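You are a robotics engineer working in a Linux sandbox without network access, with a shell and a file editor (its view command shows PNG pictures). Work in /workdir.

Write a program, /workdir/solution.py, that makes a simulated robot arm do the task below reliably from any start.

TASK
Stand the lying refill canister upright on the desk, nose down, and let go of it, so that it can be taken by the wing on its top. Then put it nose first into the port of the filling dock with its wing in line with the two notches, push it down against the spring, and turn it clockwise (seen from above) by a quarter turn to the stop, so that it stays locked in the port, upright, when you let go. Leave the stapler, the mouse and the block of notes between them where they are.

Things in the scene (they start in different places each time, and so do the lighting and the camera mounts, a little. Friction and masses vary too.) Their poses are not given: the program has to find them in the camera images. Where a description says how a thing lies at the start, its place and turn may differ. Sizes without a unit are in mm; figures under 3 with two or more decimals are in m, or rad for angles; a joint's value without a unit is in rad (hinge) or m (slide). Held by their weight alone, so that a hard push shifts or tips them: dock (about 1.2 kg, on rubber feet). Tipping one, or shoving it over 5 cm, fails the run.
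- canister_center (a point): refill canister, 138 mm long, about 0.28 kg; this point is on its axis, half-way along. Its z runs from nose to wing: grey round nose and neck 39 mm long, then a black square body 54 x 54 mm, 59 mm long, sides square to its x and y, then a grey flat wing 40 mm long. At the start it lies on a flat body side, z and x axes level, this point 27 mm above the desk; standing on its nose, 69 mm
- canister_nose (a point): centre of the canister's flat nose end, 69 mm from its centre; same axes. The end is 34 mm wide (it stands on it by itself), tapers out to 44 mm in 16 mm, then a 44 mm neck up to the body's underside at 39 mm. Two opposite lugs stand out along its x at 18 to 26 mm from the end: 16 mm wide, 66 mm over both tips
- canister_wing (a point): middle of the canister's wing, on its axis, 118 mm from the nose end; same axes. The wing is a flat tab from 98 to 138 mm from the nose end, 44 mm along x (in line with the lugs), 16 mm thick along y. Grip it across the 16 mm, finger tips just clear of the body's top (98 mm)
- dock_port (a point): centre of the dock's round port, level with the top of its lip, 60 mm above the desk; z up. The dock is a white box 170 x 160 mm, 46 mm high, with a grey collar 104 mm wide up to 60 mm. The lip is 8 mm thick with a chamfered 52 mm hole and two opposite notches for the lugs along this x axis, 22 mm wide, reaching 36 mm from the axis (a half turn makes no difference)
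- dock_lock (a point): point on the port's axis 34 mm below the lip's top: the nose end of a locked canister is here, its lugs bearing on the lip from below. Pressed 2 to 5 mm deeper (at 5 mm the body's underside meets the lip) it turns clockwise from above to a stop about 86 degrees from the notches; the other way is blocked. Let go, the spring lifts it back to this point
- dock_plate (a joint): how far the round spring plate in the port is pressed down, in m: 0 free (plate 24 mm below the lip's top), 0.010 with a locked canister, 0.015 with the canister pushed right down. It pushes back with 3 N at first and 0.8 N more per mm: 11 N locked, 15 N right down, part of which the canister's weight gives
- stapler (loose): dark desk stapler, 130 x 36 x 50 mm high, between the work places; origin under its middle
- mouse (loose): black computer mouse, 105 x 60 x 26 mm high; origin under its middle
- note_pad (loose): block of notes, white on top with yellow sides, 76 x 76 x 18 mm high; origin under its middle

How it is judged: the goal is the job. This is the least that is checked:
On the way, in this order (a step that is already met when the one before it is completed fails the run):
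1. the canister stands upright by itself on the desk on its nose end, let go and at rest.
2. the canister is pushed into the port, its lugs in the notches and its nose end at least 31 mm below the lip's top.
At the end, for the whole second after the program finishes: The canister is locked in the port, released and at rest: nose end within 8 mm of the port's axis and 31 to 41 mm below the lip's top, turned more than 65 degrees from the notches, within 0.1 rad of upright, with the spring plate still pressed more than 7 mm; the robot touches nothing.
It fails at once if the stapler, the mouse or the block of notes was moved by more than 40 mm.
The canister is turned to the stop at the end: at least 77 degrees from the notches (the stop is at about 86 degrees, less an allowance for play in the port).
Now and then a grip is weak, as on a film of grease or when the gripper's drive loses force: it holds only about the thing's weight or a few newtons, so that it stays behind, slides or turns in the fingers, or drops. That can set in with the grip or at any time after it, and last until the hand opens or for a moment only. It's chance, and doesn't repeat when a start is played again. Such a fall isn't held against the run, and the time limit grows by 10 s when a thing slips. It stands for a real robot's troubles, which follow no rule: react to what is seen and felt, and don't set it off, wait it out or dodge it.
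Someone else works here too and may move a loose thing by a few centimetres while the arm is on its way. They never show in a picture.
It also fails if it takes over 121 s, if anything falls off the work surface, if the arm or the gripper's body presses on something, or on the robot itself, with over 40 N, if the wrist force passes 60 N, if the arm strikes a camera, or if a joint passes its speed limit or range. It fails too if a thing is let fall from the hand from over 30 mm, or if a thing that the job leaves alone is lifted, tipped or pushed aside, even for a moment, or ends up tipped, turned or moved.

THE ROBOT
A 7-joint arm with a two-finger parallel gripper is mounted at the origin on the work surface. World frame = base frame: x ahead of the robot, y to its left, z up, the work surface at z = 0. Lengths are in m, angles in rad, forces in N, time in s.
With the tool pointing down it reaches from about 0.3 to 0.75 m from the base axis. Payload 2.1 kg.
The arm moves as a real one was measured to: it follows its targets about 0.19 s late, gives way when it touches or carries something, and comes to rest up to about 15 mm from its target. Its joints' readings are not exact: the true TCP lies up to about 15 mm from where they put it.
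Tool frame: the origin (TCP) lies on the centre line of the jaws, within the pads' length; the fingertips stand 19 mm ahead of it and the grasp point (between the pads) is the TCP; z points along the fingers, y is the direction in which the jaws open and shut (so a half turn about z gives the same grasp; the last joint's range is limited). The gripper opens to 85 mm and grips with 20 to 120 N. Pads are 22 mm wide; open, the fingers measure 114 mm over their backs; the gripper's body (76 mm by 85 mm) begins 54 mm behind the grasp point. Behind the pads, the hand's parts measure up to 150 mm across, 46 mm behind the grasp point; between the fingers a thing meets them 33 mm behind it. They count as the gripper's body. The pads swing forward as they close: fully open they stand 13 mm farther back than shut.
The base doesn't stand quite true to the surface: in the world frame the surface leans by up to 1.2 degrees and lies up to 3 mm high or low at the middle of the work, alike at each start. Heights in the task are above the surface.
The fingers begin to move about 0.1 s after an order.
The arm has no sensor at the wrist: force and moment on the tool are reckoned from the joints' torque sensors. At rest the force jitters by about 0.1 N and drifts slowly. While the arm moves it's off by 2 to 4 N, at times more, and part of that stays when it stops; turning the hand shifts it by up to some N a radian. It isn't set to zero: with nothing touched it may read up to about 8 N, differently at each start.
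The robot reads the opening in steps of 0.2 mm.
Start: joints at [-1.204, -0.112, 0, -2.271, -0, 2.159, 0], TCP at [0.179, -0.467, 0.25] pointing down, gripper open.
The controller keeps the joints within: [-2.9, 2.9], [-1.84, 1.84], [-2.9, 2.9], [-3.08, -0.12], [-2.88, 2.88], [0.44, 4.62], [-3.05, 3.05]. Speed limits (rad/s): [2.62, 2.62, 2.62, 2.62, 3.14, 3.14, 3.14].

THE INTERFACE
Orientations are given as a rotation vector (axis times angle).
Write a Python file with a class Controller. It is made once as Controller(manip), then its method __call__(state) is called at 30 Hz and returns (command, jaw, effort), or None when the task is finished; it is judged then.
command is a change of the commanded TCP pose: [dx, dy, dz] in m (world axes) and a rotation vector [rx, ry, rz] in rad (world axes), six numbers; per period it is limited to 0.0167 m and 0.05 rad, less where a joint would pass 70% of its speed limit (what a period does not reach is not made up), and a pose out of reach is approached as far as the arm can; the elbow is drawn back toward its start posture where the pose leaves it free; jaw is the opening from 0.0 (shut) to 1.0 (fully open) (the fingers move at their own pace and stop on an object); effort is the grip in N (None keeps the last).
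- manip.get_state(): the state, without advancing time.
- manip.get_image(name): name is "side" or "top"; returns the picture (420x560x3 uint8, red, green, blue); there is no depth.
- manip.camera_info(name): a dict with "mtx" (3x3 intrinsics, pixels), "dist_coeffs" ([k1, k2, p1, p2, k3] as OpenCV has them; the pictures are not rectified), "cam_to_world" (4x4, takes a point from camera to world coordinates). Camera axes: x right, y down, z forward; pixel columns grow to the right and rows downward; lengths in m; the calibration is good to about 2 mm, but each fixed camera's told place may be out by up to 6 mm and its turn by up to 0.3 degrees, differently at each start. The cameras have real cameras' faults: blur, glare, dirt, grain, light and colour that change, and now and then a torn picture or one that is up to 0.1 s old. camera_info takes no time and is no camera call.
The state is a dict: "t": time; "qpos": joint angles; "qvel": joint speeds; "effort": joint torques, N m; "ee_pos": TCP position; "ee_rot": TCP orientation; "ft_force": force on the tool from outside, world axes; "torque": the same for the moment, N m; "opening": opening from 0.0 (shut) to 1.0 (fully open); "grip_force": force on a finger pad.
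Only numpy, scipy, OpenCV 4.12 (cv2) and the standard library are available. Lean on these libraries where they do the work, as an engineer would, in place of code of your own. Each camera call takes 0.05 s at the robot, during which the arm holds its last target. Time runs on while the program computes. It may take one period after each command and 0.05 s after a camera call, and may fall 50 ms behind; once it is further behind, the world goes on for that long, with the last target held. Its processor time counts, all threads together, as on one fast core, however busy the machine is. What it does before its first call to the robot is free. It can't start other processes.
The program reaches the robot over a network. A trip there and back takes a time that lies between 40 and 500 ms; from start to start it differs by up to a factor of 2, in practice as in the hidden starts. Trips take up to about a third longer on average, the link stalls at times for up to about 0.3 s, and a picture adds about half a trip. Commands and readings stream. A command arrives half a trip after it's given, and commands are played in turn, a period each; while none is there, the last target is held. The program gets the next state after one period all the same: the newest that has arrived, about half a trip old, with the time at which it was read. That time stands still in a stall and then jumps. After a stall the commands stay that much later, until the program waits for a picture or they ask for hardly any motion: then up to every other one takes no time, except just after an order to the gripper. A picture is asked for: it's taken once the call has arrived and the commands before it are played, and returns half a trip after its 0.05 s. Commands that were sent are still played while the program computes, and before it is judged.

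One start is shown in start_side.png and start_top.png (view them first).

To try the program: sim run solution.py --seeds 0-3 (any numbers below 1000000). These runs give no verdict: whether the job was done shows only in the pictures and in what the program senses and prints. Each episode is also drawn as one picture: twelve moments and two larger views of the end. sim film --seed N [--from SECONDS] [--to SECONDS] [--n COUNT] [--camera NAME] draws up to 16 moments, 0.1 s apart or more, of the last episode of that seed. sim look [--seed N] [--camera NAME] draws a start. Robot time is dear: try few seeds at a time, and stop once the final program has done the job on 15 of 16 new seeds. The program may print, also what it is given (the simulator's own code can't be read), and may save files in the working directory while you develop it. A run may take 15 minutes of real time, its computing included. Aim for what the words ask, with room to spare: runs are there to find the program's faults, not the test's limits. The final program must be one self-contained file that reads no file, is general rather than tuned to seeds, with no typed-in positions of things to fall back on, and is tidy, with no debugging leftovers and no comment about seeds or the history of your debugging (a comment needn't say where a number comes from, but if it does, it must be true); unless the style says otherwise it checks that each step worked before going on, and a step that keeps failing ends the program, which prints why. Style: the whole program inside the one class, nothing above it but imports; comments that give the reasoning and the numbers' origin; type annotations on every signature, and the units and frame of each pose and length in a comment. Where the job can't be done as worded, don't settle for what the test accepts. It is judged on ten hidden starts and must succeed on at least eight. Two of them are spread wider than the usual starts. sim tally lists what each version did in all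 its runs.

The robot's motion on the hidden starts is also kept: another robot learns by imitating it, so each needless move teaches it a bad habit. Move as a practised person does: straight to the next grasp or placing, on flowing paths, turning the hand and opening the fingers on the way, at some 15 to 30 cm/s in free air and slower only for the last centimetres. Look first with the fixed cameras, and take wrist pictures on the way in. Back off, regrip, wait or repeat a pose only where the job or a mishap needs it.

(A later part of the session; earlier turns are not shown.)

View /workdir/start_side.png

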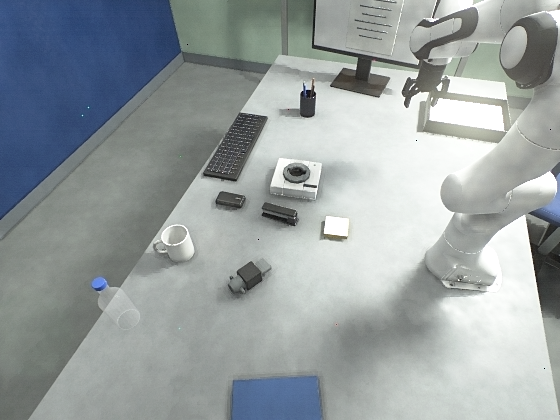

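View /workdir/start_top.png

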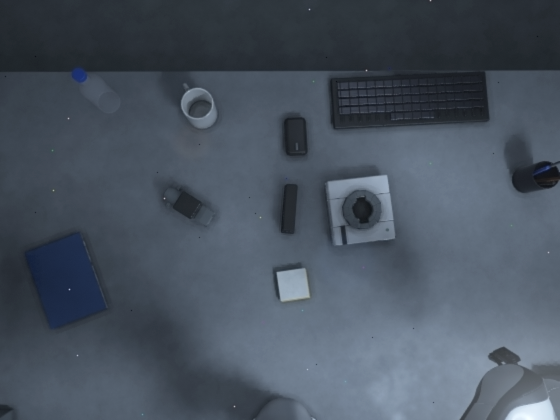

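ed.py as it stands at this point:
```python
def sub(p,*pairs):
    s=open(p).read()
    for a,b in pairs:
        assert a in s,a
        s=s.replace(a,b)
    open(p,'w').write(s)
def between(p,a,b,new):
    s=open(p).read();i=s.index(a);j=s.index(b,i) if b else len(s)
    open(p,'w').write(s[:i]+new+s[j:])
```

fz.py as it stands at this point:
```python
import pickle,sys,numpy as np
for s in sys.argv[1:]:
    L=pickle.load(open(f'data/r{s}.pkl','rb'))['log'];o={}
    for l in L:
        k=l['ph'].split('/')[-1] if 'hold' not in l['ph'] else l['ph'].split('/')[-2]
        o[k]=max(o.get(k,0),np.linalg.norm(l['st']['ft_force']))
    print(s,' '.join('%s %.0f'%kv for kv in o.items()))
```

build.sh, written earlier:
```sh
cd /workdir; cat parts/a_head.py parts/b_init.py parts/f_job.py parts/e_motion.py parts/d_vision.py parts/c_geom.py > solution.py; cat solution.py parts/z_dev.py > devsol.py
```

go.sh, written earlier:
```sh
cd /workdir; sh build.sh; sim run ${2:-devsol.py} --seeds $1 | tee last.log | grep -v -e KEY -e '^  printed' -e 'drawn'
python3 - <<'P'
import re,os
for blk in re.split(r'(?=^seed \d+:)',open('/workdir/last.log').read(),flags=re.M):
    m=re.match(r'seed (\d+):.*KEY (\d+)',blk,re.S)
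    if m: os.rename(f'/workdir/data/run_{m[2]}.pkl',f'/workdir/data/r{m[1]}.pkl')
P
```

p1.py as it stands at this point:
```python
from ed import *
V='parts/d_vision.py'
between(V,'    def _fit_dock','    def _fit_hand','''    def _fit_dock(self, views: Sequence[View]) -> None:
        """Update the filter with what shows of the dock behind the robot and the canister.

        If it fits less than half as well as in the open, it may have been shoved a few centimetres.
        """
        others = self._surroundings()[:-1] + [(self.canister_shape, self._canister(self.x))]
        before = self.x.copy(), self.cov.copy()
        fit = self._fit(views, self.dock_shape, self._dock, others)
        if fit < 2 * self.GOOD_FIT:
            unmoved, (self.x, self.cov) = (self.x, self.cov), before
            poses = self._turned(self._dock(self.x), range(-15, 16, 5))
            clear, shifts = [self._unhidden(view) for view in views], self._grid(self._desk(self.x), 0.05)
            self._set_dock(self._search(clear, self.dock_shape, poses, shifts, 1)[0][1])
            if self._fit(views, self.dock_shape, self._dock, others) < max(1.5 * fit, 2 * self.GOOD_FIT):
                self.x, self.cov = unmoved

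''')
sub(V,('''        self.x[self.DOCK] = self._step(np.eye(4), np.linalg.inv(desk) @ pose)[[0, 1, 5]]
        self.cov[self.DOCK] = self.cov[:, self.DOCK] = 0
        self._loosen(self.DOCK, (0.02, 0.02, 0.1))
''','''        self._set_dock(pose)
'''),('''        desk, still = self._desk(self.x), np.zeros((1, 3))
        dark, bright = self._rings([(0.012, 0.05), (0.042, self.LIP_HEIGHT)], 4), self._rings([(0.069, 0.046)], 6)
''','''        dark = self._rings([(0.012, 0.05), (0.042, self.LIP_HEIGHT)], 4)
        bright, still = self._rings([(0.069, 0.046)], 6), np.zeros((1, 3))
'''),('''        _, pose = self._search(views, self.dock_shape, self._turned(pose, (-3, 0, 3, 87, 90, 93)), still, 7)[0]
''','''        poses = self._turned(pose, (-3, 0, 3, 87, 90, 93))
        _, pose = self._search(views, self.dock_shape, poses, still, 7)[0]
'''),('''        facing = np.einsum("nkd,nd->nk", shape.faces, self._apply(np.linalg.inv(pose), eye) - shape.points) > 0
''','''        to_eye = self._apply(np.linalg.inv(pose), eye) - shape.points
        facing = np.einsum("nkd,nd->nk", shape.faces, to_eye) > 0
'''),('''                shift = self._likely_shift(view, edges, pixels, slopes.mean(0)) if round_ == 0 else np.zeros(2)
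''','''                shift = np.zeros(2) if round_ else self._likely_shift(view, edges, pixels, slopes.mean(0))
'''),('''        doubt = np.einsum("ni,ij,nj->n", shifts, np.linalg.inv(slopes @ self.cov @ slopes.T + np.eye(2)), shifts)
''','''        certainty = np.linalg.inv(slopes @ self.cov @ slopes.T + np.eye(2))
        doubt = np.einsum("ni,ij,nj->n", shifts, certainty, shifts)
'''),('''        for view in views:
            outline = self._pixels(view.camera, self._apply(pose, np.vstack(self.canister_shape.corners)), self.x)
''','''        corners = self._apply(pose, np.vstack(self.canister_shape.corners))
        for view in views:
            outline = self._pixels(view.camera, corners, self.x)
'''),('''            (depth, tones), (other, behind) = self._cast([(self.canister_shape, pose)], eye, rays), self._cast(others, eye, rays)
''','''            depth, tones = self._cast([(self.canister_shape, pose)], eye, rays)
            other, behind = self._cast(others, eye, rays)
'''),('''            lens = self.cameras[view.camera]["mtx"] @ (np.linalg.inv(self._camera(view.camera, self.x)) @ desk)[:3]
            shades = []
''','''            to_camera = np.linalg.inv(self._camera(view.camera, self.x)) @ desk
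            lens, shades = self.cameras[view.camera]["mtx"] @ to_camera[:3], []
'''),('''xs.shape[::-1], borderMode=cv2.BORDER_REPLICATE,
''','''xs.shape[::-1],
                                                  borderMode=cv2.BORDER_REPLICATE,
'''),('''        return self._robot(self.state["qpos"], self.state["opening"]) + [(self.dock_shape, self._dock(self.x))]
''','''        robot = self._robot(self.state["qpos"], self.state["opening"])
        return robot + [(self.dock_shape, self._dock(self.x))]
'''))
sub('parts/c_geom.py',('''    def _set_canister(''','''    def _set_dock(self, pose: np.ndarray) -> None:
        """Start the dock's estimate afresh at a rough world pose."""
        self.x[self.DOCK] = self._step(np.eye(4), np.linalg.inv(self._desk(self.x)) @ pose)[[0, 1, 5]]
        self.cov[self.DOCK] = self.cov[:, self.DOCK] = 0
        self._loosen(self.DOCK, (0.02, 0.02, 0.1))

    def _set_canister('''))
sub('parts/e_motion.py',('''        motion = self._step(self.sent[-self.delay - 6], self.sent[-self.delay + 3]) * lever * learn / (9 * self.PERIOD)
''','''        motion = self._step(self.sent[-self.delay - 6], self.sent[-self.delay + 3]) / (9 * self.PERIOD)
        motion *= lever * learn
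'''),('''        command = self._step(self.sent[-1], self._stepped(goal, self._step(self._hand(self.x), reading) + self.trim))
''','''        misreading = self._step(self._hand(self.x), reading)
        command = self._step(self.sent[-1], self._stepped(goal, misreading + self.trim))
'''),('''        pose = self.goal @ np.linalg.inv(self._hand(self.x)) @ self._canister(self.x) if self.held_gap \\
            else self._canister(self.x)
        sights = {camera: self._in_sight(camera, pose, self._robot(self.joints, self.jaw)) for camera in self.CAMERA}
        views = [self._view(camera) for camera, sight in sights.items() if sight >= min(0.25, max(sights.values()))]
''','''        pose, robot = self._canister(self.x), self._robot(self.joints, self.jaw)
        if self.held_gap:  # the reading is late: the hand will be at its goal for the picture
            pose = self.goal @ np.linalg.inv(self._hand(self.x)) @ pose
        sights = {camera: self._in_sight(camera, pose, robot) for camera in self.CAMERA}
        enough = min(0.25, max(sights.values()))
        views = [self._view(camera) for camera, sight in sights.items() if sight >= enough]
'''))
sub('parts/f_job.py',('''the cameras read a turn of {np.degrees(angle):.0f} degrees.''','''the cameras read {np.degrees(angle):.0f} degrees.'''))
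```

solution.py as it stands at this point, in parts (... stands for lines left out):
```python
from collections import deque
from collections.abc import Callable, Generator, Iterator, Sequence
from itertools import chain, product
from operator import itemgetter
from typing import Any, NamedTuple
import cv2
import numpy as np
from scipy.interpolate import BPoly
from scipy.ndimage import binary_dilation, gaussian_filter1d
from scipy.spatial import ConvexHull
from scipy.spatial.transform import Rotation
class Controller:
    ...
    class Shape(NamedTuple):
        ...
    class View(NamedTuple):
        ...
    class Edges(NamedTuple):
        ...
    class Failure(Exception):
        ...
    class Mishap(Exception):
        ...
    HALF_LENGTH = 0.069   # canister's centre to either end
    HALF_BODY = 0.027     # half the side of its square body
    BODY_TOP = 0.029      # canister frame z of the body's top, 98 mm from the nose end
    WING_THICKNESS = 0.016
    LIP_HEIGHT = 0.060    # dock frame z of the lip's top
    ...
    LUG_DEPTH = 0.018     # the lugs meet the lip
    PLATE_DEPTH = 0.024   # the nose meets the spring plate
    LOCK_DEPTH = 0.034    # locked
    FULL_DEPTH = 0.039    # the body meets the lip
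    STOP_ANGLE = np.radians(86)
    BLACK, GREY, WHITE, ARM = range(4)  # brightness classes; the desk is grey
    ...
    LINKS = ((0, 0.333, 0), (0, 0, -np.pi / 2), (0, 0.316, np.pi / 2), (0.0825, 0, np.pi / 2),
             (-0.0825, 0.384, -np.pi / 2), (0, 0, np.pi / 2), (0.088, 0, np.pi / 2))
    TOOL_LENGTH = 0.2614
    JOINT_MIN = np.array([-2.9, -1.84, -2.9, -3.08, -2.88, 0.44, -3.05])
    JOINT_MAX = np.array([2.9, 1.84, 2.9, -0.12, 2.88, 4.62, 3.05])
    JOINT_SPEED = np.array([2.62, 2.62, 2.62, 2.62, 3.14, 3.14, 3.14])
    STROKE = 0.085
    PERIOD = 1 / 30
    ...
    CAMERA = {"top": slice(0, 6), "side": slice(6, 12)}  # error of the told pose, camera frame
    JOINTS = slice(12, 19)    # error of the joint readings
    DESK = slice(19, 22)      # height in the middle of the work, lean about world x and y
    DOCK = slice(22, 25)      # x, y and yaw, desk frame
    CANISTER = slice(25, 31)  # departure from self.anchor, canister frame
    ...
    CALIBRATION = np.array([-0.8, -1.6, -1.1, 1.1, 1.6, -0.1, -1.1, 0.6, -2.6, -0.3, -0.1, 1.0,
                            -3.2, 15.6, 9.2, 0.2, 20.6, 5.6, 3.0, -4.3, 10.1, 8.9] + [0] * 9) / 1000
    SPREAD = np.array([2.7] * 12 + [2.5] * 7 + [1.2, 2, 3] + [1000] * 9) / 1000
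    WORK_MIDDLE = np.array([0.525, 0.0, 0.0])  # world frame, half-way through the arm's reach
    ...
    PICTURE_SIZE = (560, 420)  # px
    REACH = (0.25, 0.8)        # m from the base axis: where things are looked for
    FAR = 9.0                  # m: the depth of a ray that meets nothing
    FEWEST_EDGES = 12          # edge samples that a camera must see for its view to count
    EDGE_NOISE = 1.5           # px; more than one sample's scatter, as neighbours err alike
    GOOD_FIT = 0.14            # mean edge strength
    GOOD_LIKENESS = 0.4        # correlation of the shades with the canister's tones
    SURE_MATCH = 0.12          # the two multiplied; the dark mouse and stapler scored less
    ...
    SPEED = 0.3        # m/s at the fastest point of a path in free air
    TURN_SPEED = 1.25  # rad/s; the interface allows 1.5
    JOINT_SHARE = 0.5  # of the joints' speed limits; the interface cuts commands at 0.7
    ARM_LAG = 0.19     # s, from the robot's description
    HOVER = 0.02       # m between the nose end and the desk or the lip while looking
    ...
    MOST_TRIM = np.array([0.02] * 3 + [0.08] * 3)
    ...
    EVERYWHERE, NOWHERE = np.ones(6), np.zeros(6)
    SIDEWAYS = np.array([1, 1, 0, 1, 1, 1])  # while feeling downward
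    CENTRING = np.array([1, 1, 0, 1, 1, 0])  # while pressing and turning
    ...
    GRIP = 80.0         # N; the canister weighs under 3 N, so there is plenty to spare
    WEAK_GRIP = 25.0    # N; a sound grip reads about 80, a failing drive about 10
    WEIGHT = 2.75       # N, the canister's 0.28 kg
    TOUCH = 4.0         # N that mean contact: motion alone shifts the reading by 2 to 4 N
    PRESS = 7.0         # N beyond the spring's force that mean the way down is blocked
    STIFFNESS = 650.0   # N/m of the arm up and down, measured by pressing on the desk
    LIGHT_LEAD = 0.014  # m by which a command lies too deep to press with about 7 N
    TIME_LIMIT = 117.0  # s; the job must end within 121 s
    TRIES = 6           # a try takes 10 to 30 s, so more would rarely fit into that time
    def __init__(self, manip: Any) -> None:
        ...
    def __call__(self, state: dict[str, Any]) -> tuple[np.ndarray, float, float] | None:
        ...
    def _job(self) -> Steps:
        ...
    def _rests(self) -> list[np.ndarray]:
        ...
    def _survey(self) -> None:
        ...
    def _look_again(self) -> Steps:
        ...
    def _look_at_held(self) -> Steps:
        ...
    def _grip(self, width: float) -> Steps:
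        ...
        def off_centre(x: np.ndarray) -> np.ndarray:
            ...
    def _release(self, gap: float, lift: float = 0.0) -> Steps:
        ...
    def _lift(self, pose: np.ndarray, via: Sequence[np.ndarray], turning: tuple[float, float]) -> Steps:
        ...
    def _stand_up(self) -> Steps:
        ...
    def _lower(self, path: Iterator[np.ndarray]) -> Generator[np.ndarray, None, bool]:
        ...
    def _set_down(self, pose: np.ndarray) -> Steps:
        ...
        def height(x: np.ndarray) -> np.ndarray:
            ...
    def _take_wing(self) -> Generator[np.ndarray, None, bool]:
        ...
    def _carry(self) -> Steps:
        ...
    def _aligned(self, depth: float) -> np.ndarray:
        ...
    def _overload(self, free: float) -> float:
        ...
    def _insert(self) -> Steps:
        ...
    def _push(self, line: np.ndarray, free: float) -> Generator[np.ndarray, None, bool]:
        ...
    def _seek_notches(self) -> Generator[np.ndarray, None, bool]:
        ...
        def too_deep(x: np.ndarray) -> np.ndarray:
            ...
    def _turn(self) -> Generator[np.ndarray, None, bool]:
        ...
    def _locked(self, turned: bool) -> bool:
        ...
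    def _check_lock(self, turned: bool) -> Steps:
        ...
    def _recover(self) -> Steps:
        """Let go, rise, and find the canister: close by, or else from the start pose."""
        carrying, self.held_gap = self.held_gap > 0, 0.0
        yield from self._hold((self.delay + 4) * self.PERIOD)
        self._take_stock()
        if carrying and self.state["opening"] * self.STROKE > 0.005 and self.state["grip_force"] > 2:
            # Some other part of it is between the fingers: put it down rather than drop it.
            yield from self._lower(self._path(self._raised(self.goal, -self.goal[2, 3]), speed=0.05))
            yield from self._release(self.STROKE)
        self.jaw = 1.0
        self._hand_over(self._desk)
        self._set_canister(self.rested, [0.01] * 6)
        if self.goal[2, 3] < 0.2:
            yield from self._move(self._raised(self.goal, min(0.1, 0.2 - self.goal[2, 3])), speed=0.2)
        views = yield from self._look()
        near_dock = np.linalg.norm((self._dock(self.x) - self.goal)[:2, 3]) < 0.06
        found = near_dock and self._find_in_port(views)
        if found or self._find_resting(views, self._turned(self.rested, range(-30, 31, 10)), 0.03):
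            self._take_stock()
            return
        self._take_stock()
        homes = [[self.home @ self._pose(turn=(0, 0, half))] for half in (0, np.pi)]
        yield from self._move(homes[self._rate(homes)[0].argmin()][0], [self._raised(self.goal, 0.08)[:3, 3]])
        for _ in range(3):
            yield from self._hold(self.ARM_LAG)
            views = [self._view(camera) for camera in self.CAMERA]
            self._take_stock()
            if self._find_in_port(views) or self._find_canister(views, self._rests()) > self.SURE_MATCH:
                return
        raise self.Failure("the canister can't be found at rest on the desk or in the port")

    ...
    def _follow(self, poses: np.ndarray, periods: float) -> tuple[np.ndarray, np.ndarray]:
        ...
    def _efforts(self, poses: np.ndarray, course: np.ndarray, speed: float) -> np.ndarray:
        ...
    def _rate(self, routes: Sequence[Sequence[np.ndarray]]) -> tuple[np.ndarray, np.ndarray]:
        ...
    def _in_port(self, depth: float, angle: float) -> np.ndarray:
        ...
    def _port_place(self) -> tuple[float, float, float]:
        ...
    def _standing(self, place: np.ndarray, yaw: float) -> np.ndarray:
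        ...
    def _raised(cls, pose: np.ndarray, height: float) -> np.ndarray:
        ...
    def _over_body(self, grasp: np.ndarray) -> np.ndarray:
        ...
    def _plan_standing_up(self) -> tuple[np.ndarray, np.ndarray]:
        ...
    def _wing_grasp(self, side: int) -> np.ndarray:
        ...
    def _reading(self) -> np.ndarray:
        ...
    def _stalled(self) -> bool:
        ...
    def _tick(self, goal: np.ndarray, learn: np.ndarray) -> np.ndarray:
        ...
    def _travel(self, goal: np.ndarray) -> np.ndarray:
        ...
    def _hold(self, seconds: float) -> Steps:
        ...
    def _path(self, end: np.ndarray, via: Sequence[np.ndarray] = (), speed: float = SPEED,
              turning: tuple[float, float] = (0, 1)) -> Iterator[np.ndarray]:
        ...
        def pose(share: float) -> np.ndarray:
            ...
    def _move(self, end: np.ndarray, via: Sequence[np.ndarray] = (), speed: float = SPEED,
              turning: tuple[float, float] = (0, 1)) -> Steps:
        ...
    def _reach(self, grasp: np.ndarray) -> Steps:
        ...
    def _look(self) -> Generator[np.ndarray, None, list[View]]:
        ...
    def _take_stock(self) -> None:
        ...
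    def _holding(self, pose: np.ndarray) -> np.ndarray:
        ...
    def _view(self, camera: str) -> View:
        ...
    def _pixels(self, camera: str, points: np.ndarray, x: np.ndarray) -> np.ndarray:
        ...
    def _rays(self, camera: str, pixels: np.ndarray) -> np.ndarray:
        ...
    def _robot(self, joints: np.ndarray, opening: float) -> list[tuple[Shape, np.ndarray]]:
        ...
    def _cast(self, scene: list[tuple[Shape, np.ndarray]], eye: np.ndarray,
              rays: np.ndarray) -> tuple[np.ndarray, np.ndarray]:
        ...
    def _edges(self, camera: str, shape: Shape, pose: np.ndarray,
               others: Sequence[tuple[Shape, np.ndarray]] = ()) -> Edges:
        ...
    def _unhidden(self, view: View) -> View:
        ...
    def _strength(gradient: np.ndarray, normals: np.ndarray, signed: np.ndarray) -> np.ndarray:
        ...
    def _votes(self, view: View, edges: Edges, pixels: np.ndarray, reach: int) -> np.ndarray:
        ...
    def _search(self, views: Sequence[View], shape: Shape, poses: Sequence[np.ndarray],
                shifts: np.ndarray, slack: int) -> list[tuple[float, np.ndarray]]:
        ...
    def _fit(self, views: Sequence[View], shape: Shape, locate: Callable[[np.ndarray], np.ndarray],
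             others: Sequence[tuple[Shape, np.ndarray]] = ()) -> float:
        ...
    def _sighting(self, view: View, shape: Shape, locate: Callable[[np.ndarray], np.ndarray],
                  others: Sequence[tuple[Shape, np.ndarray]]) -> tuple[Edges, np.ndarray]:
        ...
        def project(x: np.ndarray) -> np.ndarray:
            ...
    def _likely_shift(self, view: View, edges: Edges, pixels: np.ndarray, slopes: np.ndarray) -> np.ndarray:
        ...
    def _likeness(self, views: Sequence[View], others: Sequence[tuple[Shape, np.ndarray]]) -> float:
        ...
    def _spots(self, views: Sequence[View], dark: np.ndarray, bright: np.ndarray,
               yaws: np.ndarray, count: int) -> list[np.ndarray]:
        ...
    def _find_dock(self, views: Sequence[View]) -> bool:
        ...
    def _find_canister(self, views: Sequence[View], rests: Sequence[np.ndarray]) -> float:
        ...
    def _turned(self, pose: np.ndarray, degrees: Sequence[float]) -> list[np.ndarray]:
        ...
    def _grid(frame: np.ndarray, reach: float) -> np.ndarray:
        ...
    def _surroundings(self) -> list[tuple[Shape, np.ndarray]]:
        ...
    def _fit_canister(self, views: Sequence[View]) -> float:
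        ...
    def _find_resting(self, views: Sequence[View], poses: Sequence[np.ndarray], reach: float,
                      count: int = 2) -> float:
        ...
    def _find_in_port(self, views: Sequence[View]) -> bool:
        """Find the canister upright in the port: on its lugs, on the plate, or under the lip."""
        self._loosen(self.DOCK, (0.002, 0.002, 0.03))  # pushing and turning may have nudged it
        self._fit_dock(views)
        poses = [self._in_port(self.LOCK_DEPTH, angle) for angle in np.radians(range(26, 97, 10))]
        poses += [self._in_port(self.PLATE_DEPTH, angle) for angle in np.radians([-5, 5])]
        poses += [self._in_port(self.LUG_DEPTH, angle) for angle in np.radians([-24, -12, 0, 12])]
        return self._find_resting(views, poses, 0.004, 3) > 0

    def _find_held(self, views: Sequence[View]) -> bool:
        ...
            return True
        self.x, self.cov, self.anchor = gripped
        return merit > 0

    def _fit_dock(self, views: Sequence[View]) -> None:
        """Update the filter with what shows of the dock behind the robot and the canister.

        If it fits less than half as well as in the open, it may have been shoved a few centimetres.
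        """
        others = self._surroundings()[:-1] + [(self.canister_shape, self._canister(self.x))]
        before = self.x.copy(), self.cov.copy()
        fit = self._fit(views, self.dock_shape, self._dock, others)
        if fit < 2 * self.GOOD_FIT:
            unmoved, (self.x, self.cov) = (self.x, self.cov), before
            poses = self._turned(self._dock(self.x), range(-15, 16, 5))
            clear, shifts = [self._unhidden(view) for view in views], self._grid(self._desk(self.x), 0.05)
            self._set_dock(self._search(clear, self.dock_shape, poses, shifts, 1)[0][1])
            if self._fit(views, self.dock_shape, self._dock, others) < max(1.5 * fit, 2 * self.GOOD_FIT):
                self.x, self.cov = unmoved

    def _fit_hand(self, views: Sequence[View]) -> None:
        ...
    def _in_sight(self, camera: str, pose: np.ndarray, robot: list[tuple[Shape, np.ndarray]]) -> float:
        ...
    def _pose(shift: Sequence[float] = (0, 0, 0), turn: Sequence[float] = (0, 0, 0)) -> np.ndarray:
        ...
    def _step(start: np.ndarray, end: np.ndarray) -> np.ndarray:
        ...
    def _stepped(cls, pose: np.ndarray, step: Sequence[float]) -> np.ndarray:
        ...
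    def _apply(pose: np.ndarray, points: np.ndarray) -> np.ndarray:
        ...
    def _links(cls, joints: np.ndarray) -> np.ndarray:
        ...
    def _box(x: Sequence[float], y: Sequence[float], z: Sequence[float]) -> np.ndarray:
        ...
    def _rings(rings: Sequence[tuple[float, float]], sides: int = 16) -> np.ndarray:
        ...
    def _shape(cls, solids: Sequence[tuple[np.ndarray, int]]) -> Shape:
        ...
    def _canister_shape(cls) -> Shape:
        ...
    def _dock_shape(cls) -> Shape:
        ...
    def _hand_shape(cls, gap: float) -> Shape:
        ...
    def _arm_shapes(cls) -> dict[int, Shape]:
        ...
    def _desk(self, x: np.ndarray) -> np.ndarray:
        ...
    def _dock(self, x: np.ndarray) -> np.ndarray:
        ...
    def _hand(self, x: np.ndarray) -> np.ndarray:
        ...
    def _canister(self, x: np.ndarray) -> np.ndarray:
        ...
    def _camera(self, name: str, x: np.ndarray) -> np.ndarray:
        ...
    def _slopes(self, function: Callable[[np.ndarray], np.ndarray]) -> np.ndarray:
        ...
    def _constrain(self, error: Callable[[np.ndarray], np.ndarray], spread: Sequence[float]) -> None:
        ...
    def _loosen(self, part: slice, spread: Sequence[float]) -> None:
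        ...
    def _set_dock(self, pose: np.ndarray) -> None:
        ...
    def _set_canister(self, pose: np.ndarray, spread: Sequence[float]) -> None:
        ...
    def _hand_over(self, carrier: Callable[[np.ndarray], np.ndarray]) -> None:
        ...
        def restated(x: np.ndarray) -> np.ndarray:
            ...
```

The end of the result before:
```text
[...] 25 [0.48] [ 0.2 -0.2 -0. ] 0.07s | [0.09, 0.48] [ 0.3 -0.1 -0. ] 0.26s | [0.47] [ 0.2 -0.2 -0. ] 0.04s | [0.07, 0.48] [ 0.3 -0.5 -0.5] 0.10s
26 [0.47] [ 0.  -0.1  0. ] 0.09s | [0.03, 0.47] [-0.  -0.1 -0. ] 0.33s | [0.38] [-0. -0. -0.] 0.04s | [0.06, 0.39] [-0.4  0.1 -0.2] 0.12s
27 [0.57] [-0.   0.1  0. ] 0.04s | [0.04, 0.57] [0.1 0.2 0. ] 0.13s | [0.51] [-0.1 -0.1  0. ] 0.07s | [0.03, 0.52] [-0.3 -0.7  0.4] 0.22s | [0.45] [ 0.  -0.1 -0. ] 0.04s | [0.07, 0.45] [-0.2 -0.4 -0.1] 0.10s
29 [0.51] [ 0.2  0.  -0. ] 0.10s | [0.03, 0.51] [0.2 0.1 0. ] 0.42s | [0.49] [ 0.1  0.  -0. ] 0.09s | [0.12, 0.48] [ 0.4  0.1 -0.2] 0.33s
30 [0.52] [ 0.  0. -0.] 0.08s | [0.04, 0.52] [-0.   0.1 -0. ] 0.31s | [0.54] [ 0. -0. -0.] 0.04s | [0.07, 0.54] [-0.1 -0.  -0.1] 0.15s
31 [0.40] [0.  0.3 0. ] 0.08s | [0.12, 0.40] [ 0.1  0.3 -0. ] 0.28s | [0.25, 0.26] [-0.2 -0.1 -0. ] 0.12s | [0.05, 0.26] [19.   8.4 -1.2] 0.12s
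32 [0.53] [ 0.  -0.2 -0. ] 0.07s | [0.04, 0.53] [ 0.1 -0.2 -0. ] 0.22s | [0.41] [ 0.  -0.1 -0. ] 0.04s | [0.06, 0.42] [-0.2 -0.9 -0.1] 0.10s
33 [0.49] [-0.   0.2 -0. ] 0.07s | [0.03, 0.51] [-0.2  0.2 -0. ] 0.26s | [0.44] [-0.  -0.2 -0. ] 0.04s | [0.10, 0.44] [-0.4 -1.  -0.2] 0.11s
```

```bash
cd /workdir && cat > p1.py <<'EOF'
from ed import *
V='parts/d_vision.py'
sub(V,('If it fits less than half as well as in the open, it may have been shoved a few centimetres.','If it fits poorly it may have been shoved, so it is then sought within 5 cm.'),
('if fit < 2 * self.GOOD_FIT:','if fit < 1.5 * self.GOOD_FIT:'),('max(1.5 * fit, 2 * self.GOOD_FIT)','max(2 * fit, self.GOOD_FIT)'))
EOF
python3 p1.py; sh build.sh; awk 'length>110{print FILENAME":"FNR": "$0}' solution.py; sed -n 76,520p solution.py
```

```text
    # ---- The arm: Franka's modified Denavit-Hartenberg table (a, d, alpha). With this tool
    # length it reproduces the reported TCP pose from the reported joint angles.
    LINKS = ((0, 0.333, 0), (0, 0, -np.pi / 2), (0, 0.316, np.pi / 2), (0.0825, 0, np.pi / 2),
             (-0.0825, 0.384, -np.pi / 2), (0, 0, np.pi / 2), (0.088, 0, np.pi / 2))
    TOOL_LENGTH = 0.2614
    JOINT_MIN = np.array([-2.9, -1.84, -2.9, -3.08, -2.88, 0.44, -3.05])
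    JOINT_MAX = np.array([2.9, 1.84, 2.9, -0.12, 2.88, 4.62, 3.05])
    JOINT_SPEED = np.array([2.62, 2.62, 2.62, 2.62, 3.14, 3.14, 3.14])
    STROKE = 0.085
    PERIOD = 1 / 30

    # ---- The filter's state. Six numbers are a shift (m) and a rotation vector (rad).
    CAMERA = {"top": slice(0, 6), "side": slice(6, 12)}  # error of the told pose, camera frame
    JOINTS = slice(12, 19)    # error of the joint readings
    DESK = slice(19, 22)      # height in the middle of the work, lean about world x and y
    DOCK = slice(22, 25)      # x, y and yaw, desk frame
    CANISTER = slice(25, 31)  # departure from self.anchor, canister frame
    # The start estimate, in mm and mrad, and its standard deviation. The joints' errors, the
    # desk's lean and a part of the cameras' errors came out alike in all trial runs; these are
    # their joint fit to the pictures of those runs. The filter refines them at every look.
    CALIBRATION = np.array([-0.8, -1.6, -1.1, 1.1, 1.6, -0.1, -1.1, 0.6, -2.6, -0.3, -0.1, 1.0,
                            -3.2, 15.6, 9.2, 0.2, 20.6, 5.6, 3.0, -4.3, 10.1, 8.9] + [0] * 9) / 1000
    SPREAD = np.array([2.7] * 12 + [2.5] * 7 + [1.2, 2, 3] + [1000] * 9) / 1000
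    WORK_MIDDLE = np.array([0.525, 0.0, 0.0])  # world frame, half-way through the arm's reach

    # ---- Vision. The thresholds lie well under what true matches scored in trial pictures.
    PICTURE_SIZE = (560, 420)  # px
    REACH = (0.25, 0.8)        # m from the base axis: where things are looked for
    FAR = 9.0                  # m: the depth of a ray that meets nothing
    FEWEST_EDGES = 12          # edge samples that a camera must see for its view to count
    EDGE_NOISE = 1.5           # px; more than one sample's scatter, as neighbours err alike
    GOOD_FIT = 0.14            # mean edge strength
    GOOD_LIKENESS = 0.4        # correlation of the shades with the canister's tones
    SURE_MATCH = 0.12          # the two multiplied; the dark mouse and stapler scored less

    # ---- Motion.
    SPEED = 0.3        # m/s at the fastest point of a path in free air
    TURN_SPEED = 1.25  # rad/s; the interface allows 1.5
    JOINT_SHARE = 0.5  # of the joints' speed limits; the interface cuts commands at 0.7
    ARM_LAG = 0.19     # s, from the robot's description
    HOVER = 0.02       # m between the nose end and the desk or the lip while looking
    # Most that a command may lead the arm by to make up for its shortfall (m and rad). The arm
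    # is described as resting up to 15 mm from its target.
    MOST_TRIM = np.array([0.02] * 3 + [0.08] * 3)
    # World directions (three shifts, three turns) in which that shortfall is learned.
    EVERYWHERE, NOWHERE = np.ones(6), np.zeros(6)
    SIDEWAYS = np.array([1, 1, 0, 1, 1, 1])  # while feeling downward
    CENTRING = np.array([1, 1, 0, 1, 1, 0])  # while pressing and turning

    # ---- Forces.
    GRIP = 80.0         # N; the canister weighs under 3 N, so there is plenty to spare
    WEAK_GRIP = 25.0    # N; a sound grip reads about 80, a failing drive about 10
    WEIGHT = 2.75       # N, the canister's 0.28 kg
    TOUCH = 4.0         # N that mean contact: motion alone shifts the reading by 2 to 4 N
    PRESS = 7.0         # N beyond the spring's force that mean the way down is blocked
    STIFFNESS = 650.0   # N/m of the arm up and down, measured by pressing on the desk
    LIGHT_LEAD = 0.014  # m by which a command lies too deep to press with about 7 N

    TIME_LIMIT = 117.0  # s; the job must end within 121 s
    TRIES = 6           # a try takes 10 to 30 s, so more would rarely fit into that time

    def __init__(self, manip: Any) -> None:
        # The shapes come first: computing is free until the first call to the robot.
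        self.canister_shape, self.dock_shape = self._canister_shape(), self._dock_shape()
        self.hand_shapes = [self._hand_shape(gap) for gap in np.linspace(0, self.STROKE, 44)]
        self.arm_shapes = self._arm_shapes()
        self.manip = manip
        self.cameras = {name: manip.camera_info(name) for name in self.CAMERA}
        self.state = manip.get_state()

        self.x, self.cov = self.CALIBRATION.copy(), np.diag(self.SPREAD ** 2)
        self.carrier = self._desk  # gives the world pose of what the canister moves with
        self.anchor = np.eye(4)    # the canister's nominal pose in its carrier's frame

        self.posture = self.state["qpos"]  # rad; the robot draws its elbow back toward these
        self.home = self._reading()  # world pose from which the hand hides nothing
        self.goal = self.home        # world pose where the true hand should be now
        self.sent = deque([self.home] * 60, maxlen=60)  # commanded world poses, one a period
        self.joints = self.posture   # joint angles that the last command stands for
        self.haste = 0.0             # largest share of a joint's speed limit that it asked for
        self.trim = np.zeros(6)      # how far (m, rad; world axes) the arm falls short of them
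        self.delay = 15              # periods from a command to the reading that shows it
        self.heights = deque([(self.state["t"], self.home[2, 3])], maxlen=5)  # (s, m) as last read
        self.jaw = 1.0               # ordered opening, as a share of the stroke
        self.held_gap = 0.0          # m between the pads while they hold the canister, else 0
        self.rested = np.eye(4)      # world pose in which the canister last rested
        self.steps = self._job()

    def __call__(self, state: dict[str, Any]) -> tuple[np.ndarray, float, float] | None:
        self.state = state
        if state["t"] > self.heights[-1][0]:  # a stalled link repeats its last reading
            self.heights.append((state["t"], state["ee_pos"][2]))
        try:
            if state["t"] > self.TIME_LIMIT:
                raise self.Failure("the time is up")
            return next(self.steps), self.jaw, self.GRIP
        except StopIteration:
            return None
        except self.Failure as failure:
            print(f"Gave up at {state['t']:.1f} s: {failure}.")
            return None

    # ------------------------------------------------------------------ the job

    def _job(self) -> Steps:
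        """Do whichever steps remain; after a mishap, see where the canister is and go on."""
        self._survey()
        for _ in range(self.TRIES):
            turned = False
            try:
                if self._canister(self.x)[2, 2] < 0.7:
                    yield from self._stand_up()
                in_port = yield from self._take_wing()
                if not in_port:
                    yield from self._carry()
                yield from self._insert()
                turned = yield from self._turn()
                yield from self._check_lock(turned)
                return
            except self.Mishap as mishap:
                reason = str(mishap)
            print(f"At {self.state['t']:.1f} s {reason}.")
            yield from self._recover()
            if self._locked(turned):
                return
        raise self.Failure(f"{self.TRIES} tries failed; in the last, {reason}")

    def _rests(self) -> list[np.ndarray]:
        """How the canister may rest (desk frame): as at the start, on a lug, or on its nose."""
        flat = self._pose((0, 0, self.HALF_BODY), (np.pi / 2, 0, 0))
        # A lug stands 6 mm proud of the body, 72 mm from the edge on which the body then rests.
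        return [flat, self._pose((0, 0, 0.0025), (-0.083, 0, 0)) @ flat @ self._pose(turn=(0, 0, np.pi / 2)),
                self._pose((0, 0, self.HALF_LENGTH))]

    def _survey(self) -> None:
        """Find the dock and the lying canister before the arm moves."""
        for _ in range(3):
            top, began = self._view("top"), self.state["t"]
            views = [top, self._view("side")]
            # A picture takes one and a half network trips and 0.05 s.
            trip = np.clip((self.state["t"] - began - 0.05) / 1.5, 0.04, 0.6)
            self.delay = round((trip + self.ARM_LAG) / self.PERIOD) + 2
            self.x, self.cov = self.CALIBRATION.copy(), np.diag(self.SPREAD ** 2)
            if self._find_dock(views) and self._find_canister(views, self._rests()[:1]):
                self._fit_hand(views)
                self._take_stock()
                return
        raise self.Failure("the dock and the canister can't both be made out in the pictures")

    def _look_again(self) -> Steps:
        """Find the resting canister afresh just before a grasp: someone may have moved it."""
        for _ in range(2):
            views = yield from self._look()
            found = self._find_resting(views, self._turned(self._canister(self.x), range(-30, 31, 10)), 0.05)
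            self._take_stock()
            if found:
                return
        raise self.Mishap("the canister wasn't where it should be")

    def _look_at_held(self) -> Steps:
        """See how the canister sits in the fingers, and how it stands to the dock."""
        for _ in range(2):
            views = yield from self._look()
            self._fit_dock(views)
            found = self._find_held(views)
            self._take_stock()
            if found:
                return
        print("The held canister doesn't show clearly; going on by feel.")

    def _grip(self, width: float) -> Steps:
        """Close on a part of the canister that is `width` (m) wide, and check that it is there."""
        self.jaw, gaps = 0.0, []
        for _ in range(75):
            yield from self._hold(self.PERIOD)
            gaps.append(self.state["opening"] * self.STROKE)
            if len(gaps) > self.delay and gaps[-1] < width + 0.004 and gaps[-3] - gaps[-1] < 0.0005:
                break
        if abs(gaps[-1] - width) > 0.004:
            raise self.Mishap(f"the fingers closed to {1000 * gaps[-1]:.0f} mm, not {1000 * width:.0f} mm")
        self.held_gap, self.rested = gaps[-1], self._canister(self.x)

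        # The pads have pushed the canister to their middle and squared it to themselves.
        across = abs(self._canister(self.x)[:3, :3].T @ self._hand(self.x)[:3, 1]) > 0.7
        self._loosen(self.CANISTER, np.r_[np.where(across, 0.006, 0.0007), np.where(across, 0.008, 0.05)])
        self._hand_over(self._hand)

        def off_centre(x: np.ndarray) -> np.ndarray:
            pose = np.linalg.inv(self._hand(x)) @ self._canister(x)
            return pose[1, [*np.flatnonzero(~across), 3]]

        self._constrain(off_centre, (0.003, 0.003, 0.0003))

    def _release(self, gap: float, lift: float = 0.0) -> Steps:
        """Open the fingers to `gap` (m) and wait until they have left the canister.

        First the strain is taken off the arm, with the hand `lift` (m) higher than it is, so
        that nothing springs away.
        """
        start, self.held_gap = self.goal, 0.0
        strain = self._step(start, self._raised(self._hand(self.x), lift))
        count = 4 + round(np.linalg.norm(strain[:3]) / 0.004)
        for share in np.arange(1, count + 1) / count:
            yield self._tick(self._stepped(start, share * strain), self.NOWHERE)
        gripped, self.jaw = self.state["opening"] * self.STROKE, gap / self.STROKE
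        self._hand_over(self._desk)
        self.rested = self._canister(self.x)
        for _ in range(60):
            if self.state["opening"] * self.STROKE > min(gripped + 0.003, gap - 0.003):
                return
            yield from self._hold(self.PERIOD)
        raise self.Failure("the fingers don't open")

    def _lift(self, pose: np.ndarray, via: Sequence[np.ndarray], turning: tuple[float, float]) -> Steps:
        """Carry the gripped canister to a world pose; `via` and `turning` are as for _path.

        If the grip goes weak while it is still near where it rested, put it back and grip anew.
        """
        for _ in range(self.TRIES):
            start, rested, width, weak = self.goal, self.rested, self.held_gap, 0
            for goal in self._path(self._holding(pose), via, turning=turning):
                weak = weak + 1 if self.state["grip_force"] < self.WEAK_GRIP else 0
                away = self._step(start, goal)
                if weak >= 3 and np.hypot(*away[:2]) < 0.12 and np.hypot(*away[3:5]) < 0.8:
                    break
                yield self._travel(goal)
            else:
                return
            print(f"At {self.state['t']:.1f} s the grip went weak.")
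            back = [self._raised(start, away[2])[:3, 3], start[:3, 3]]
            yield from self._lower(self._path(self._raised(start, -0.03), back, 0.05, (0, 0.35)))
            yield from self._release(min(width + 0.02, self.STROKE))
            # It may have slid down in the fingers, but it has come to rest as before.
            shift = self._step(rested, self.rested) * (1, 1, 0, 0, 0, 0)
            self._set_canister(self._stepped(rested, shift), [0.002] * 3 + [0.01] * 3)
            yield from self._reach(self._stepped(start, shift))
            yield from self._grip(width)
        raise self.Failure("the grip keeps going weak")

    def _stand_up(self) -> Steps:
        """Take the lying canister by its body, tip it nose down and stand it where it lay."""
        grasp, standing = self._plan_standing_up()
        over = self._over_body(self._canister(self.x) @ grasp)
        # Stay over the things on the desk (up to 60 mm high) until nearly there.
        yield from self._move(over, [self._raised(over, 0.07)[:3, 3]])
        yield from self._look_again()
        yield from self._reach(self._canister(self.x) @ grasp)
        yield from self._grip(2 * self.HALF_BODY)

        yaw = np.arctan2(standing[1, 0], standing[0, 0])
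        standing = self._standing(self._canister(self.x)[:3, 3], yaw)
        # The ends swing 71 mm about the centre, so it rises before and while it tips.
        via = [self._raised(self.goal, 0.11)[:3, 3], self._raised(self._holding(standing), 0.08)[:3, 3]]
        yield from self._lift(self._raised(standing, self.HOVER), via, (0.12, 0.88))
        yield from self._look_at_held()
        if self._apply(self._holding(standing), np.array([0, 0, -self.TOOL_LENGTH]))[2] < 0.13:
            # It has turned in the fingers, and to make up for that the wrist would come too low.
            over = self._holding(self._raised(self.rested, self.HOVER))
            via = [self._raised(pose, 0.08)[:3, 3] for pose in (self.goal, over)]
            yield from self._move(over, via, turning=(0.12, 0.88))
            yield from self._set_down(self.rested)
            yield from self._release(self.STROKE)
            raise self.Mishap("the canister turned in the fingers")
        yield from self._set_down(standing)
        yield from self._release(self.STROKE)

    def _lower(self, path: Iterator[np.ndarray]) -> Generator[np.ndarray, None, bool]:
        """Follow world poses down until something bears the load. Returns whether it does.

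        Motion alone may shift the force reading by 4 N, so the hand must have stalled as well.
        """
        force = self.state["ft_force"][2]
        for goal in path:
            load = self.state["ft_force"][2] - force
            if load > (self.TOUCH if self._stalled() else 3 * self.TOUCH):
                return True
            yield self._tick(goal, self.SIDEWAYS * (load < 0.5 * self.TOUCH))
        return False

    def _set_down(self, pose: np.ndarray) -> Steps:
        """Lower the held canister to a world pose on the desk, until the desk takes its weight."""
        # The arm is soft: the command must go some 25 mm too far to press with a few newtons.
        target, resting = self._holding(pose), (np.linalg.inv(self._desk(self.x)) @ pose)[2, 3]
        path = self._path(self._raised(target, -0.045), [target[:3, 3]] * 2, 0.035, (0, 0.15))
        felt = yield from self._lower(path)

        def height(x: np.ndarray) -> np.ndarray:
            return (np.linalg.inv(self._desk(x)) @ self._canister(x))[2, 3:] - resting

        # Unless it has slid in a weak grip, the touch tells how high the hand truly is.
        if felt and abs(height(self.x)[0]) < 0.005:
            self._constrain(height, (0.001,))

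    def _take_wing(self) -> Generator[np.ndarray, None, bool]:
        """Take the upright canister by its wing. Returns whether it is in the port already."""
        depth, off_axis, angle = self._port_place()
        in_port = off_axis < 0.02
        pose = self._canister(self.x)
        if not in_port:
            # Let go, it has settled flat on its nose.
            pose = self._standing(pose[:3, 3], np.arctan2(pose[1, 0], pose[0, 0]))
            self._set_canister(pose, (0.003, 0.003, 0.0005, 0.005, 0.005, 0.05))
        # Either way round will do; choose with the quarter turn at the dock in mind.
        sides, routes = [], []
        for side, half in product((1, -1), (0, np.pi)):
            turns = (angle, self.STOP_ANGLE) if in_port else (0, self.STOP_ANGLE)
            sides.append(side)
            routes.append([self._raised(pose @ self._wing_grasp(side), 0.04)]
                          + [self._in_port(0, turn + half) @ self._wing_grasp(side) for turn in turns])
        grasp = self._wing_grasp(sides[self._rate(routes)[0].argmin()])
        # Back out along the fingers and rise; turn once they are over the body; stop over the wing.
        over = self._raised(pose @ grasp, 0.042)
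        clear = self._raised(self.goal @ self._pose((0, 0, -0.04)), 0.03)[:3, 3]
        clear[2] = min(clear[2], self.goal[2, 3] + 0.06) if self.goal[2, 3] < over[2, 3] else self.goal[2, 3]
        via = [clear, (*clear[:2], over[2, 3] + 0.03), self._raised(over, 0.03)[:3, 3]]
        yield from self._move(over, via, turning=(0.25, 1))
        if not in_port:
            yield from self._look_again()
        self.jaw = 0.048 / self.STROKE  # 16 mm to spare each side, and little left to close
        yield from self._reach(self._canister(self.x) @ grasp)
        yield from self._grip(self.WING_THICKNESS)
        return in_port

    def _carry(self) -> Steps:
        """Carry the canister over the things in between, to hang over the port."""
        routes = [[self._holding(self._in_port(-self.HOVER, half + turn)) for turn in (0, self.STOP_ANGLE)]
                  for half in (0, np.pi)]
        half_turns = self._rate(routes)[0].argmin()
        over = routes[half_turns][0]
        # The nose passes about 100 mm over the desk: twice the stapler's height.
        # It comes straight down at the end, so the joints' friction is set as for going in.
        via = [self._raised(pose, height)[:3, 3] for pose, height in
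               ((self.goal, 0.11), (self.goal, 0.11), (over, 0.03), (over, 0.06), (over, 0.06))]
        yield from self._lift(self._in_port(-self.HOVER, half_turns * np.pi), via, (0.1, 0.8))
        yield from self._look_at_held()

    def _aligned(self, depth: float) -> np.ndarray:
        """World pose of the hand that puts the lugs in the notches, nose `depth` (m) below the lip."""
        poses = [self._holding(self._in_port(depth, half)) for half in (0, np.pi)]
        return poses[np.argmax([pose[:3, 0] @ self.goal[:3, 0] for pose in poses])]

    def _overload(self, free: float) -> float:
        """Upward force (N) on the canister beyond the spring's; `free` is the reading in the air."""
        pressed = self._port_place()[0] - self.PLATE_DEPTH
        spring = np.interp(pressed, (-0.002, 0.002, 0.015), (0, 4.6, 15))
        return self.state["ft_force"][2] - free - spring

    def _insert(self) -> Steps:
        """Put the nose into the port, the lugs through the notches, and push it right down."""
        for _ in range(3):
            free, depth = self.state["ft_force"][2], self._port_place()[0]
            line = self.goal
            if depth < self.LUG_DEPTH + 0.003:
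                line = self._aligned(0.004)
                above = self._raised(line, 0.004 - min(depth, 0))[:3, 3]
                for goal in self._path(line, [above, above], 0.05, (0, 0.6)):
                    if self._overload(free) > self.PRESS:
                        break
                    yield self._tick(goal, self.SIDEWAYS)
            if (yield from self._push(line, free)):
                return
            on_lip = abs(self._port_place()[0] - self.LUG_DEPTH) < 0.008
            if on_lip and (yield from self._seek_notches()):
                if (yield from self._push(self._aligned(self.LUG_DEPTH + self.LIGHT_LEAD), free)):
                    return
            out = self._raised(self._hand(self.x), self._port_place()[0] + self.HOVER)
            yield from self._move(out, speed=0.1)
            yield from self._look_at_held()
        raise self.Failure("the lugs don't go through the notches")

    def _push(self, line: np.ndarray, free: float) -> Generator[np.ndarray, None, bool]:
        """Push straight down by feel from a world pose. Returns whether the canister got right down.

        `free` is the force reading (N) in the air.
        """
        aside, firm = self._step(line, self.goal), 0
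        for _ in range(round(8 / self.PERIOD)):
            (depth, off_axis, _), overload = self._port_place(), self._overload(free)
            # Once the lugs are in the notches it may press harder, as they rub there.
            entered = depth > self.PLATE_DEPTH - 0.002
            press = self.PRESS * (2 if entered else 1)
            firm = firm + 1 if overload > 0.7 * press and self._stalled() else 0
            if depth > self.FULL_DEPTH - 0.002 and overload > -0.5 * self.PRESS:
                return True
            if firm >= 3:  # on the lip, or right down if the depth is reckoned a little short
                return depth > self.FULL_DEPTH - 0.008
            # The force is read too late to end the push by, so the command slows down where it
            # is deep enough to bend the soft arm by the spring's 15 N and 7 N more. It also slows
            # down ahead of the lip while the nose is off centre by over half the lugs' play.
            ordered = depth + self._hand(self.x)[2, 3] - line[2, 3]
            fastest = 0.015 if ordered < self.LUG_DEPTH and off_axis > 0.0015 else 0.045
            if ordered > self.FULL_DEPTH + (15 + self.PRESS) / self.STIFFNESS:
                fastest = 0.005
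            line = self._raised(line, -np.clip(0.007 * (press - overload), -0.02, fastest) * self.PERIOD)
            aside *= 0.85
            yield self._tick(self._stepped(line, aside), self.SIDEWAYS * (depth < self.LUG_DEPTH - 0.002))
        return False

    def _seek_notches(self) -> Generator[np.ndarray, None, bool]:
        """With the lugs on the lip, slide and twist lightly. Returns whether they dropped in."""
        def too_deep(x: np.ndarray) -> np.ndarray:
            height = (np.linalg.inv(self._dock(x)) @ self._canister(x))[2, 3:]
            return self.LIP_HEIGHT + self.HALF_LENGTH - height - self.LUG_DEPTH

        # The touch tells the true height, and with it the place along the side camera's line of
        # sight. A larger surprise means that the canister has slid in the fingers.
        if abs(too_deep(self.x)[0]) < 0.004:
            self._constrain(too_deep, (0.001,))
        landed = self._port_place()[0]
        start, line = self.goal, self._aligned(landed + self.LIGHT_LEAD)
        x, y, _ = self._dock(self.x)[:3, 3] - self._apply(self._canister(self.x), np.array([0, 0, -0.05]))
        for time in np.arange(0, 7, self.PERIOD):
            if self._port_place()[0] > landed + 0.0025:
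                return True
            # Stroke toward the port's axis and back, ever in a new direction. Friction swallows
            # some 10 mm of a stroke, and the port's wall guides the nose across its middle.
            # A little twisting eases the friction; it grows in case the turn is what is wrong.
            heading, stroke = np.arctan2(y, x) + 0.7 * time, 0.017 * np.sin(3 * time)
            twist = (0.04 + 0.012 * time) * np.sin(8 * time)
            search = (stroke * np.cos(heading), stroke * np.sin(heading), 0, 0, 0, twist)
            eased = self._stepped(start, min(time / 0.4, 1) * self._step(start, line))
            yield self._tick(self._stepped(eased, search), self.NOWHERE)
        return False

    def _turn(self) -> Generator[np.ndarray, None, bool]:
        """Turn the pressed canister clockwise to the stop and let go. Returns whether it got there.

        The hand's angle decides: the torque reading drifts by over 1 N m as the hand turns, and
        less than that may already turn the whole dock.
        """
        start, axis = self.goal, self._dock(self.x)[:3, 2]
        pivot = self._pose(start[:3, 3] + self._canister(self.x)[:3, 3] - self._hand(self.x)[:3, 3])
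        first = self._port_place()[2] - self._step(self._hand(self.x), start)[3:] @ axis

        # Friction holds the hand about 0.1 rad behind its command. So turn briskly, at 1 rad/s
        # on average, to that far beyond the stop, and then slowly on until the hand is there.
        end = max(first, self.STOP_ANGLE) + 0.1
        count = int((end - first) / self.PERIOD) + 8
        brisk = (end - first) * (1 - np.cos(np.linspace(0, np.pi, count))) / 2
        there = False
        for tick, turn in enumerate(np.r_[brisk, brisk[-1] + np.arange(0, 0.15, 0.05 * self.PERIOD)]):
            there = tick >= count and self._port_place()[2] > self.STOP_ANGLE - 0.02
            if there:
                break
            goal = pivot @ self._pose(turn=-turn * axis) @ np.linalg.inv(pivot) @ start
```

```bash
cd /workdir && cat > p1.py <<'EOF'
from ed import *
sub('parts/d_vision.py',('range(26, 97, 10)','range(6, 97, 10)'))
sub('parts/b_init.py',('lie well under','lie under'),("# the two multiplied; the dark mouse and stapler scored less","# merit (the two multiplied) needed to go after a lost canister"))
sub('parts/f_job.py',('[2] < 0.13:\n            # It has turned in the fingers, and to make up for that the wrist would come too low.','[2] < 0.115:\n            # It has turned in the fingers. Making up for that would bring the wrist, some 60 mm\n            # in radius, down among the things on the desk. So lay it back.'),
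('''        depth, off_axis, angle = self._port_place()
        in_port''','''        _, off_axis, angle = self._port_place()
        in_port'''),('the torque reading drifts by','the torque reading can drift by'),
('''        if found or self._find_resting(views, self._turned(self.rested, range(-30, 31, 10)), 0.03):
            self._take_stock()
            return
        self._take_stock()
''','''        poses = self._turned(self.rested, range(-30, 31, 10))
        found = found or self._find_resting(views, poses, 0.03) > self.SURE_MATCH
        self._take_stock()
        if found:
            return
'''),('''        return [flat, self._pose((0, 0, 0.0025), (-0.083, 0, 0)) @ flat @ self._pose(turn=(0, 0, np.pi / 2)),
                self._pose((0, 0, self.HALF_LENGTH))]''','''        on_lug = self._pose((0, 0, 0.0025), (-0.083, 0, 0)) @ flat @ self._pose(turn=(0, 0, np.pi / 2))
        return [flat, on_lug, self._pose((0, 0, self.HALF_LENGTH))]'''),
('''        # Either way round will do; choose with the quarter turn at the dock in mind.
        sides''','''        # Either way round will do; choose with the quarter turn at the dock in mind.
        sides'''))
EOF
python3 p1.py; sh build.sh; sed -n '/def _check_lock/,/# --.*planning/p' solution.py
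sed "s/\[2\] < 0.115:/[2] < 0.115 or self.state['t'] < 16:/; s/weak = weak + 1 if self.state\[\"grip_force\"\] < self.WEAK_GRIP else 0/weak = weak + 1 if self.state['grip_force'] < self.WEAK_GRIP or (_ == 0 and self.state['t'] > 16 and goal[2, 3] > start[2, 3] + 0.03) else 0/" devsol.py > injsol.py; diff devsol.py injsol.py; sh go.sh 34 injsol.py; python3 summ.py 34 | cut -c1-700; python3 fz.py 34;grep drawn last.log
```

```text
    def _check_lock(self, turned: bool) -> Steps:
        """Rise clear of the wing and see that the canister has stayed down, at the stop."""
        yield from self._move(self._raised(self.goal, 0.07), speed=0.2)
        views = yield from self._look()
        if not (self._find_in_port(views) and self._locked(turned)):
            raise self.Mishap("the canister wasn't seen locked at the stop")

    def _recover(self) -> Steps:
        """Let go, rise, and find the canister: close by, or else from the start pose."""
        carrying, self.held_gap = self.held_gap > 0, 0.0
        yield from self._hold((self.delay + 4) * self.PERIOD)
        self._take_stock()
        if carrying and self.state["opening"] * self.STROKE > 0.005 and self.state["grip_force"] > 2:
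            # Some other part of it is between the fingers: put it down rather than drop it.
            yield from self._lower(self._path(self._raised(self.goal, -self.goal[2, 3]), speed=0.05))
            yield from self._release(self.STROKE)
        self.jaw = 1.0
        self._hand_over(self._desk)
        self._set_canister(self.rested, [0.01] * 6)
        if self.goal[2, 3] < 0.2:
            yield from self._move(self._raised(self.goal, min(0.1, 0.2 - self.goal[2, 3])), speed=0.2)
        views = yield from self._look()
        near_dock = np.linalg.norm((self._dock(self.x) - self.goal)[:2, 3]) < 0.06
        found = near_dock and self._find_in_port(views)
        poses = self._turned(self.rested, range(-30, 31, 10))
        found = found or self._find_resting(views, poses, 0.03) > self.SURE_MATCH
        self._take_stock()
        if found:
            return
        homes = [[self.home @ self._pose(turn=(0, 0, half))] for half in (0, np.pi)]
        yield from self._move(homes[self._rate(homes)[0].argmin()][0], [self._raised(self.goal, 0.08)[:3, 3]])
        for _ in range(3):
            yield from self._hold(self.ARM_LAG)
            views = [self._view(camera) for camera in self.CAMERA]
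            self._take_stock()
            if self._find_in_port(views) or self._find_canister(views, self._rests()) > self.SURE_MATCH:
                return
        raise self.Failure("the canister can't be found at rest on the desk or in the port")

    # ------------------------------------------------------------------ planning
297c297
<                 weak = weak + 1 if self.state["grip_force"] < self.WEAK_GRIP else 0
---
>                 weak = weak + 1 if self.state['grip_force'] < self.WEAK_GRIP or (_ == 0 and self.state['t'] > 16 and goal[2, 3] > start[2, 3] + 0.03) else 0
331c331
<         if self._apply(self._holding(standing), np.array([0, 0, -self.TOOL_LENGTH]))[2] < 0.115:
---
>         if self._apply(self._holding(standing), np.array([0, 0, -self.TOOL_LENGTH]))[2] < 0.115 or self.state['t'] < 16:
seed 34: ran (56.52 s, 2.24 s of it while the program computed)
  peaks (forces smoothed over 0.04 s; joint_speed as a share of its limit): {'wrist_N': 20.62, 'joint_speed': 0.53}
    At 15.8 s the canister turned in the fingers.
    At 24.0 s the grip went weak.
    At 39.3 s the grip went weak.
    Locked at 54.8 s; the cameras read 84 degrees.
1 run
34 delay 17 move 0.0 | reach 4.1 | grip 7.1 | [err [ 3.6 -1.   5.8]] lift 7.9 | move 10.1 | set_down 13.2 | release 14.8 | recover 15.8 | move 17.7 | reach 20.0 | grip 22.9 | [err [2.6 0.4 2.9]] lift 23.7 | reach 26.7 | grip 27.2 | [err [0.1 0.5 3.3]] lift 27.9 | set_down 30.1 | release 32.9 | move 33.9 | reach 36.1 | grip 38.1 | [err [-5.4 -1.3  2.6]] lift 38.9 | reach 41.9 | grip 42.5 | [err [-2.   0.1  3.8]] lift 43.2 | insert 45.7 | turn 49.5 | release 51.7 | check_lock 52.8
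   off at depth -10,0,8,16,30: [2.1 0.8 1.5 1.4 1.9] t on lip 0.2 depth 38.3 off max 5.5 angle 89.0 tq 0.9
   resting 0.2533939796651527 c0.36 L0.71 c0.24 L0.57 c0.21 L0.58 c0.25 L0.70 c0.19 L0.67 c0.19 L0.66 dc 
   0.8 ts h0.39 dh[-1.  -0.6  0.4] 
   5.2 ts h0.34 dh[-0.2 -0.7  0. ] resting 0.2299579297344696 c0.35 L0.65 c0.35 L0.65 dc[ 0.2 -0.1 -0.   0.  -0.   0.9] 
   11.0 ts h0.45 dh[-0.4 -0.2 -0.2] held True c0.35 L0.62 c0.35 L0.63 dc[-0.3 -2.5  0.5 -0.2  0.1 -0. ] 
   18.8 ts h0.29 dh[-0.  -0.4  0.1] resting 0.25086829566099134 c0.37 L0.68 c0.35 L0.71 dc[ 4.4 -0.1  0.   0.   0.   0.4] 
   20.9 ts h0.23 dh[0.6 0.2 0.4] resting 0.20885086614387266 c0.34 L0.59 c0.35 L0.60 dc[ 1.   0.5 -0.  -0.   0.1  1. ] 
   31.1 ts h0.46 dh[-0.   0.2 -0. ] held True c0.33 L0.58 c0.33 L0.58 dc[ 0.1 -0.4  0.5 -0.  -0.  -0. ] 
   36.8 s h0.48 dh[ 0.1 -0.2 -0. ] resting 0.30001143026761934 c0.39 L0.76 c0.39 L0.76 dc[ 1.7  0.1 -0.   0.  -0.   1.4] 
   46.3 s h0.37 dh[-0.5  0.8  0.3] held True c0.24 L0.51 c0.25 L0.51 dc[ 1.2  0.  -0.3 -0.  -0.   0. ] 
   54.8 ts h0.41 dh[-0.1  0.4  0.3] resting 0.19473402256210068 c0.33 L0.57 c0.33 L0.59 c0.34 L0.56 dc[  -1.    -1.     3.9   -0.4    2.3 -175.6] 
   dq [-4.  15.2  6.8  0.7 19.3  5.4  3.6 -3.8  9.9  7.4]
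34 move 12 look 11 reach 9 grip 38 lift 13 lower 15 release 27 recover 8 insert 8 push 18 turn 27  7
seed 34 drawn, picture: /workdir/pics/film_46_34.png
```

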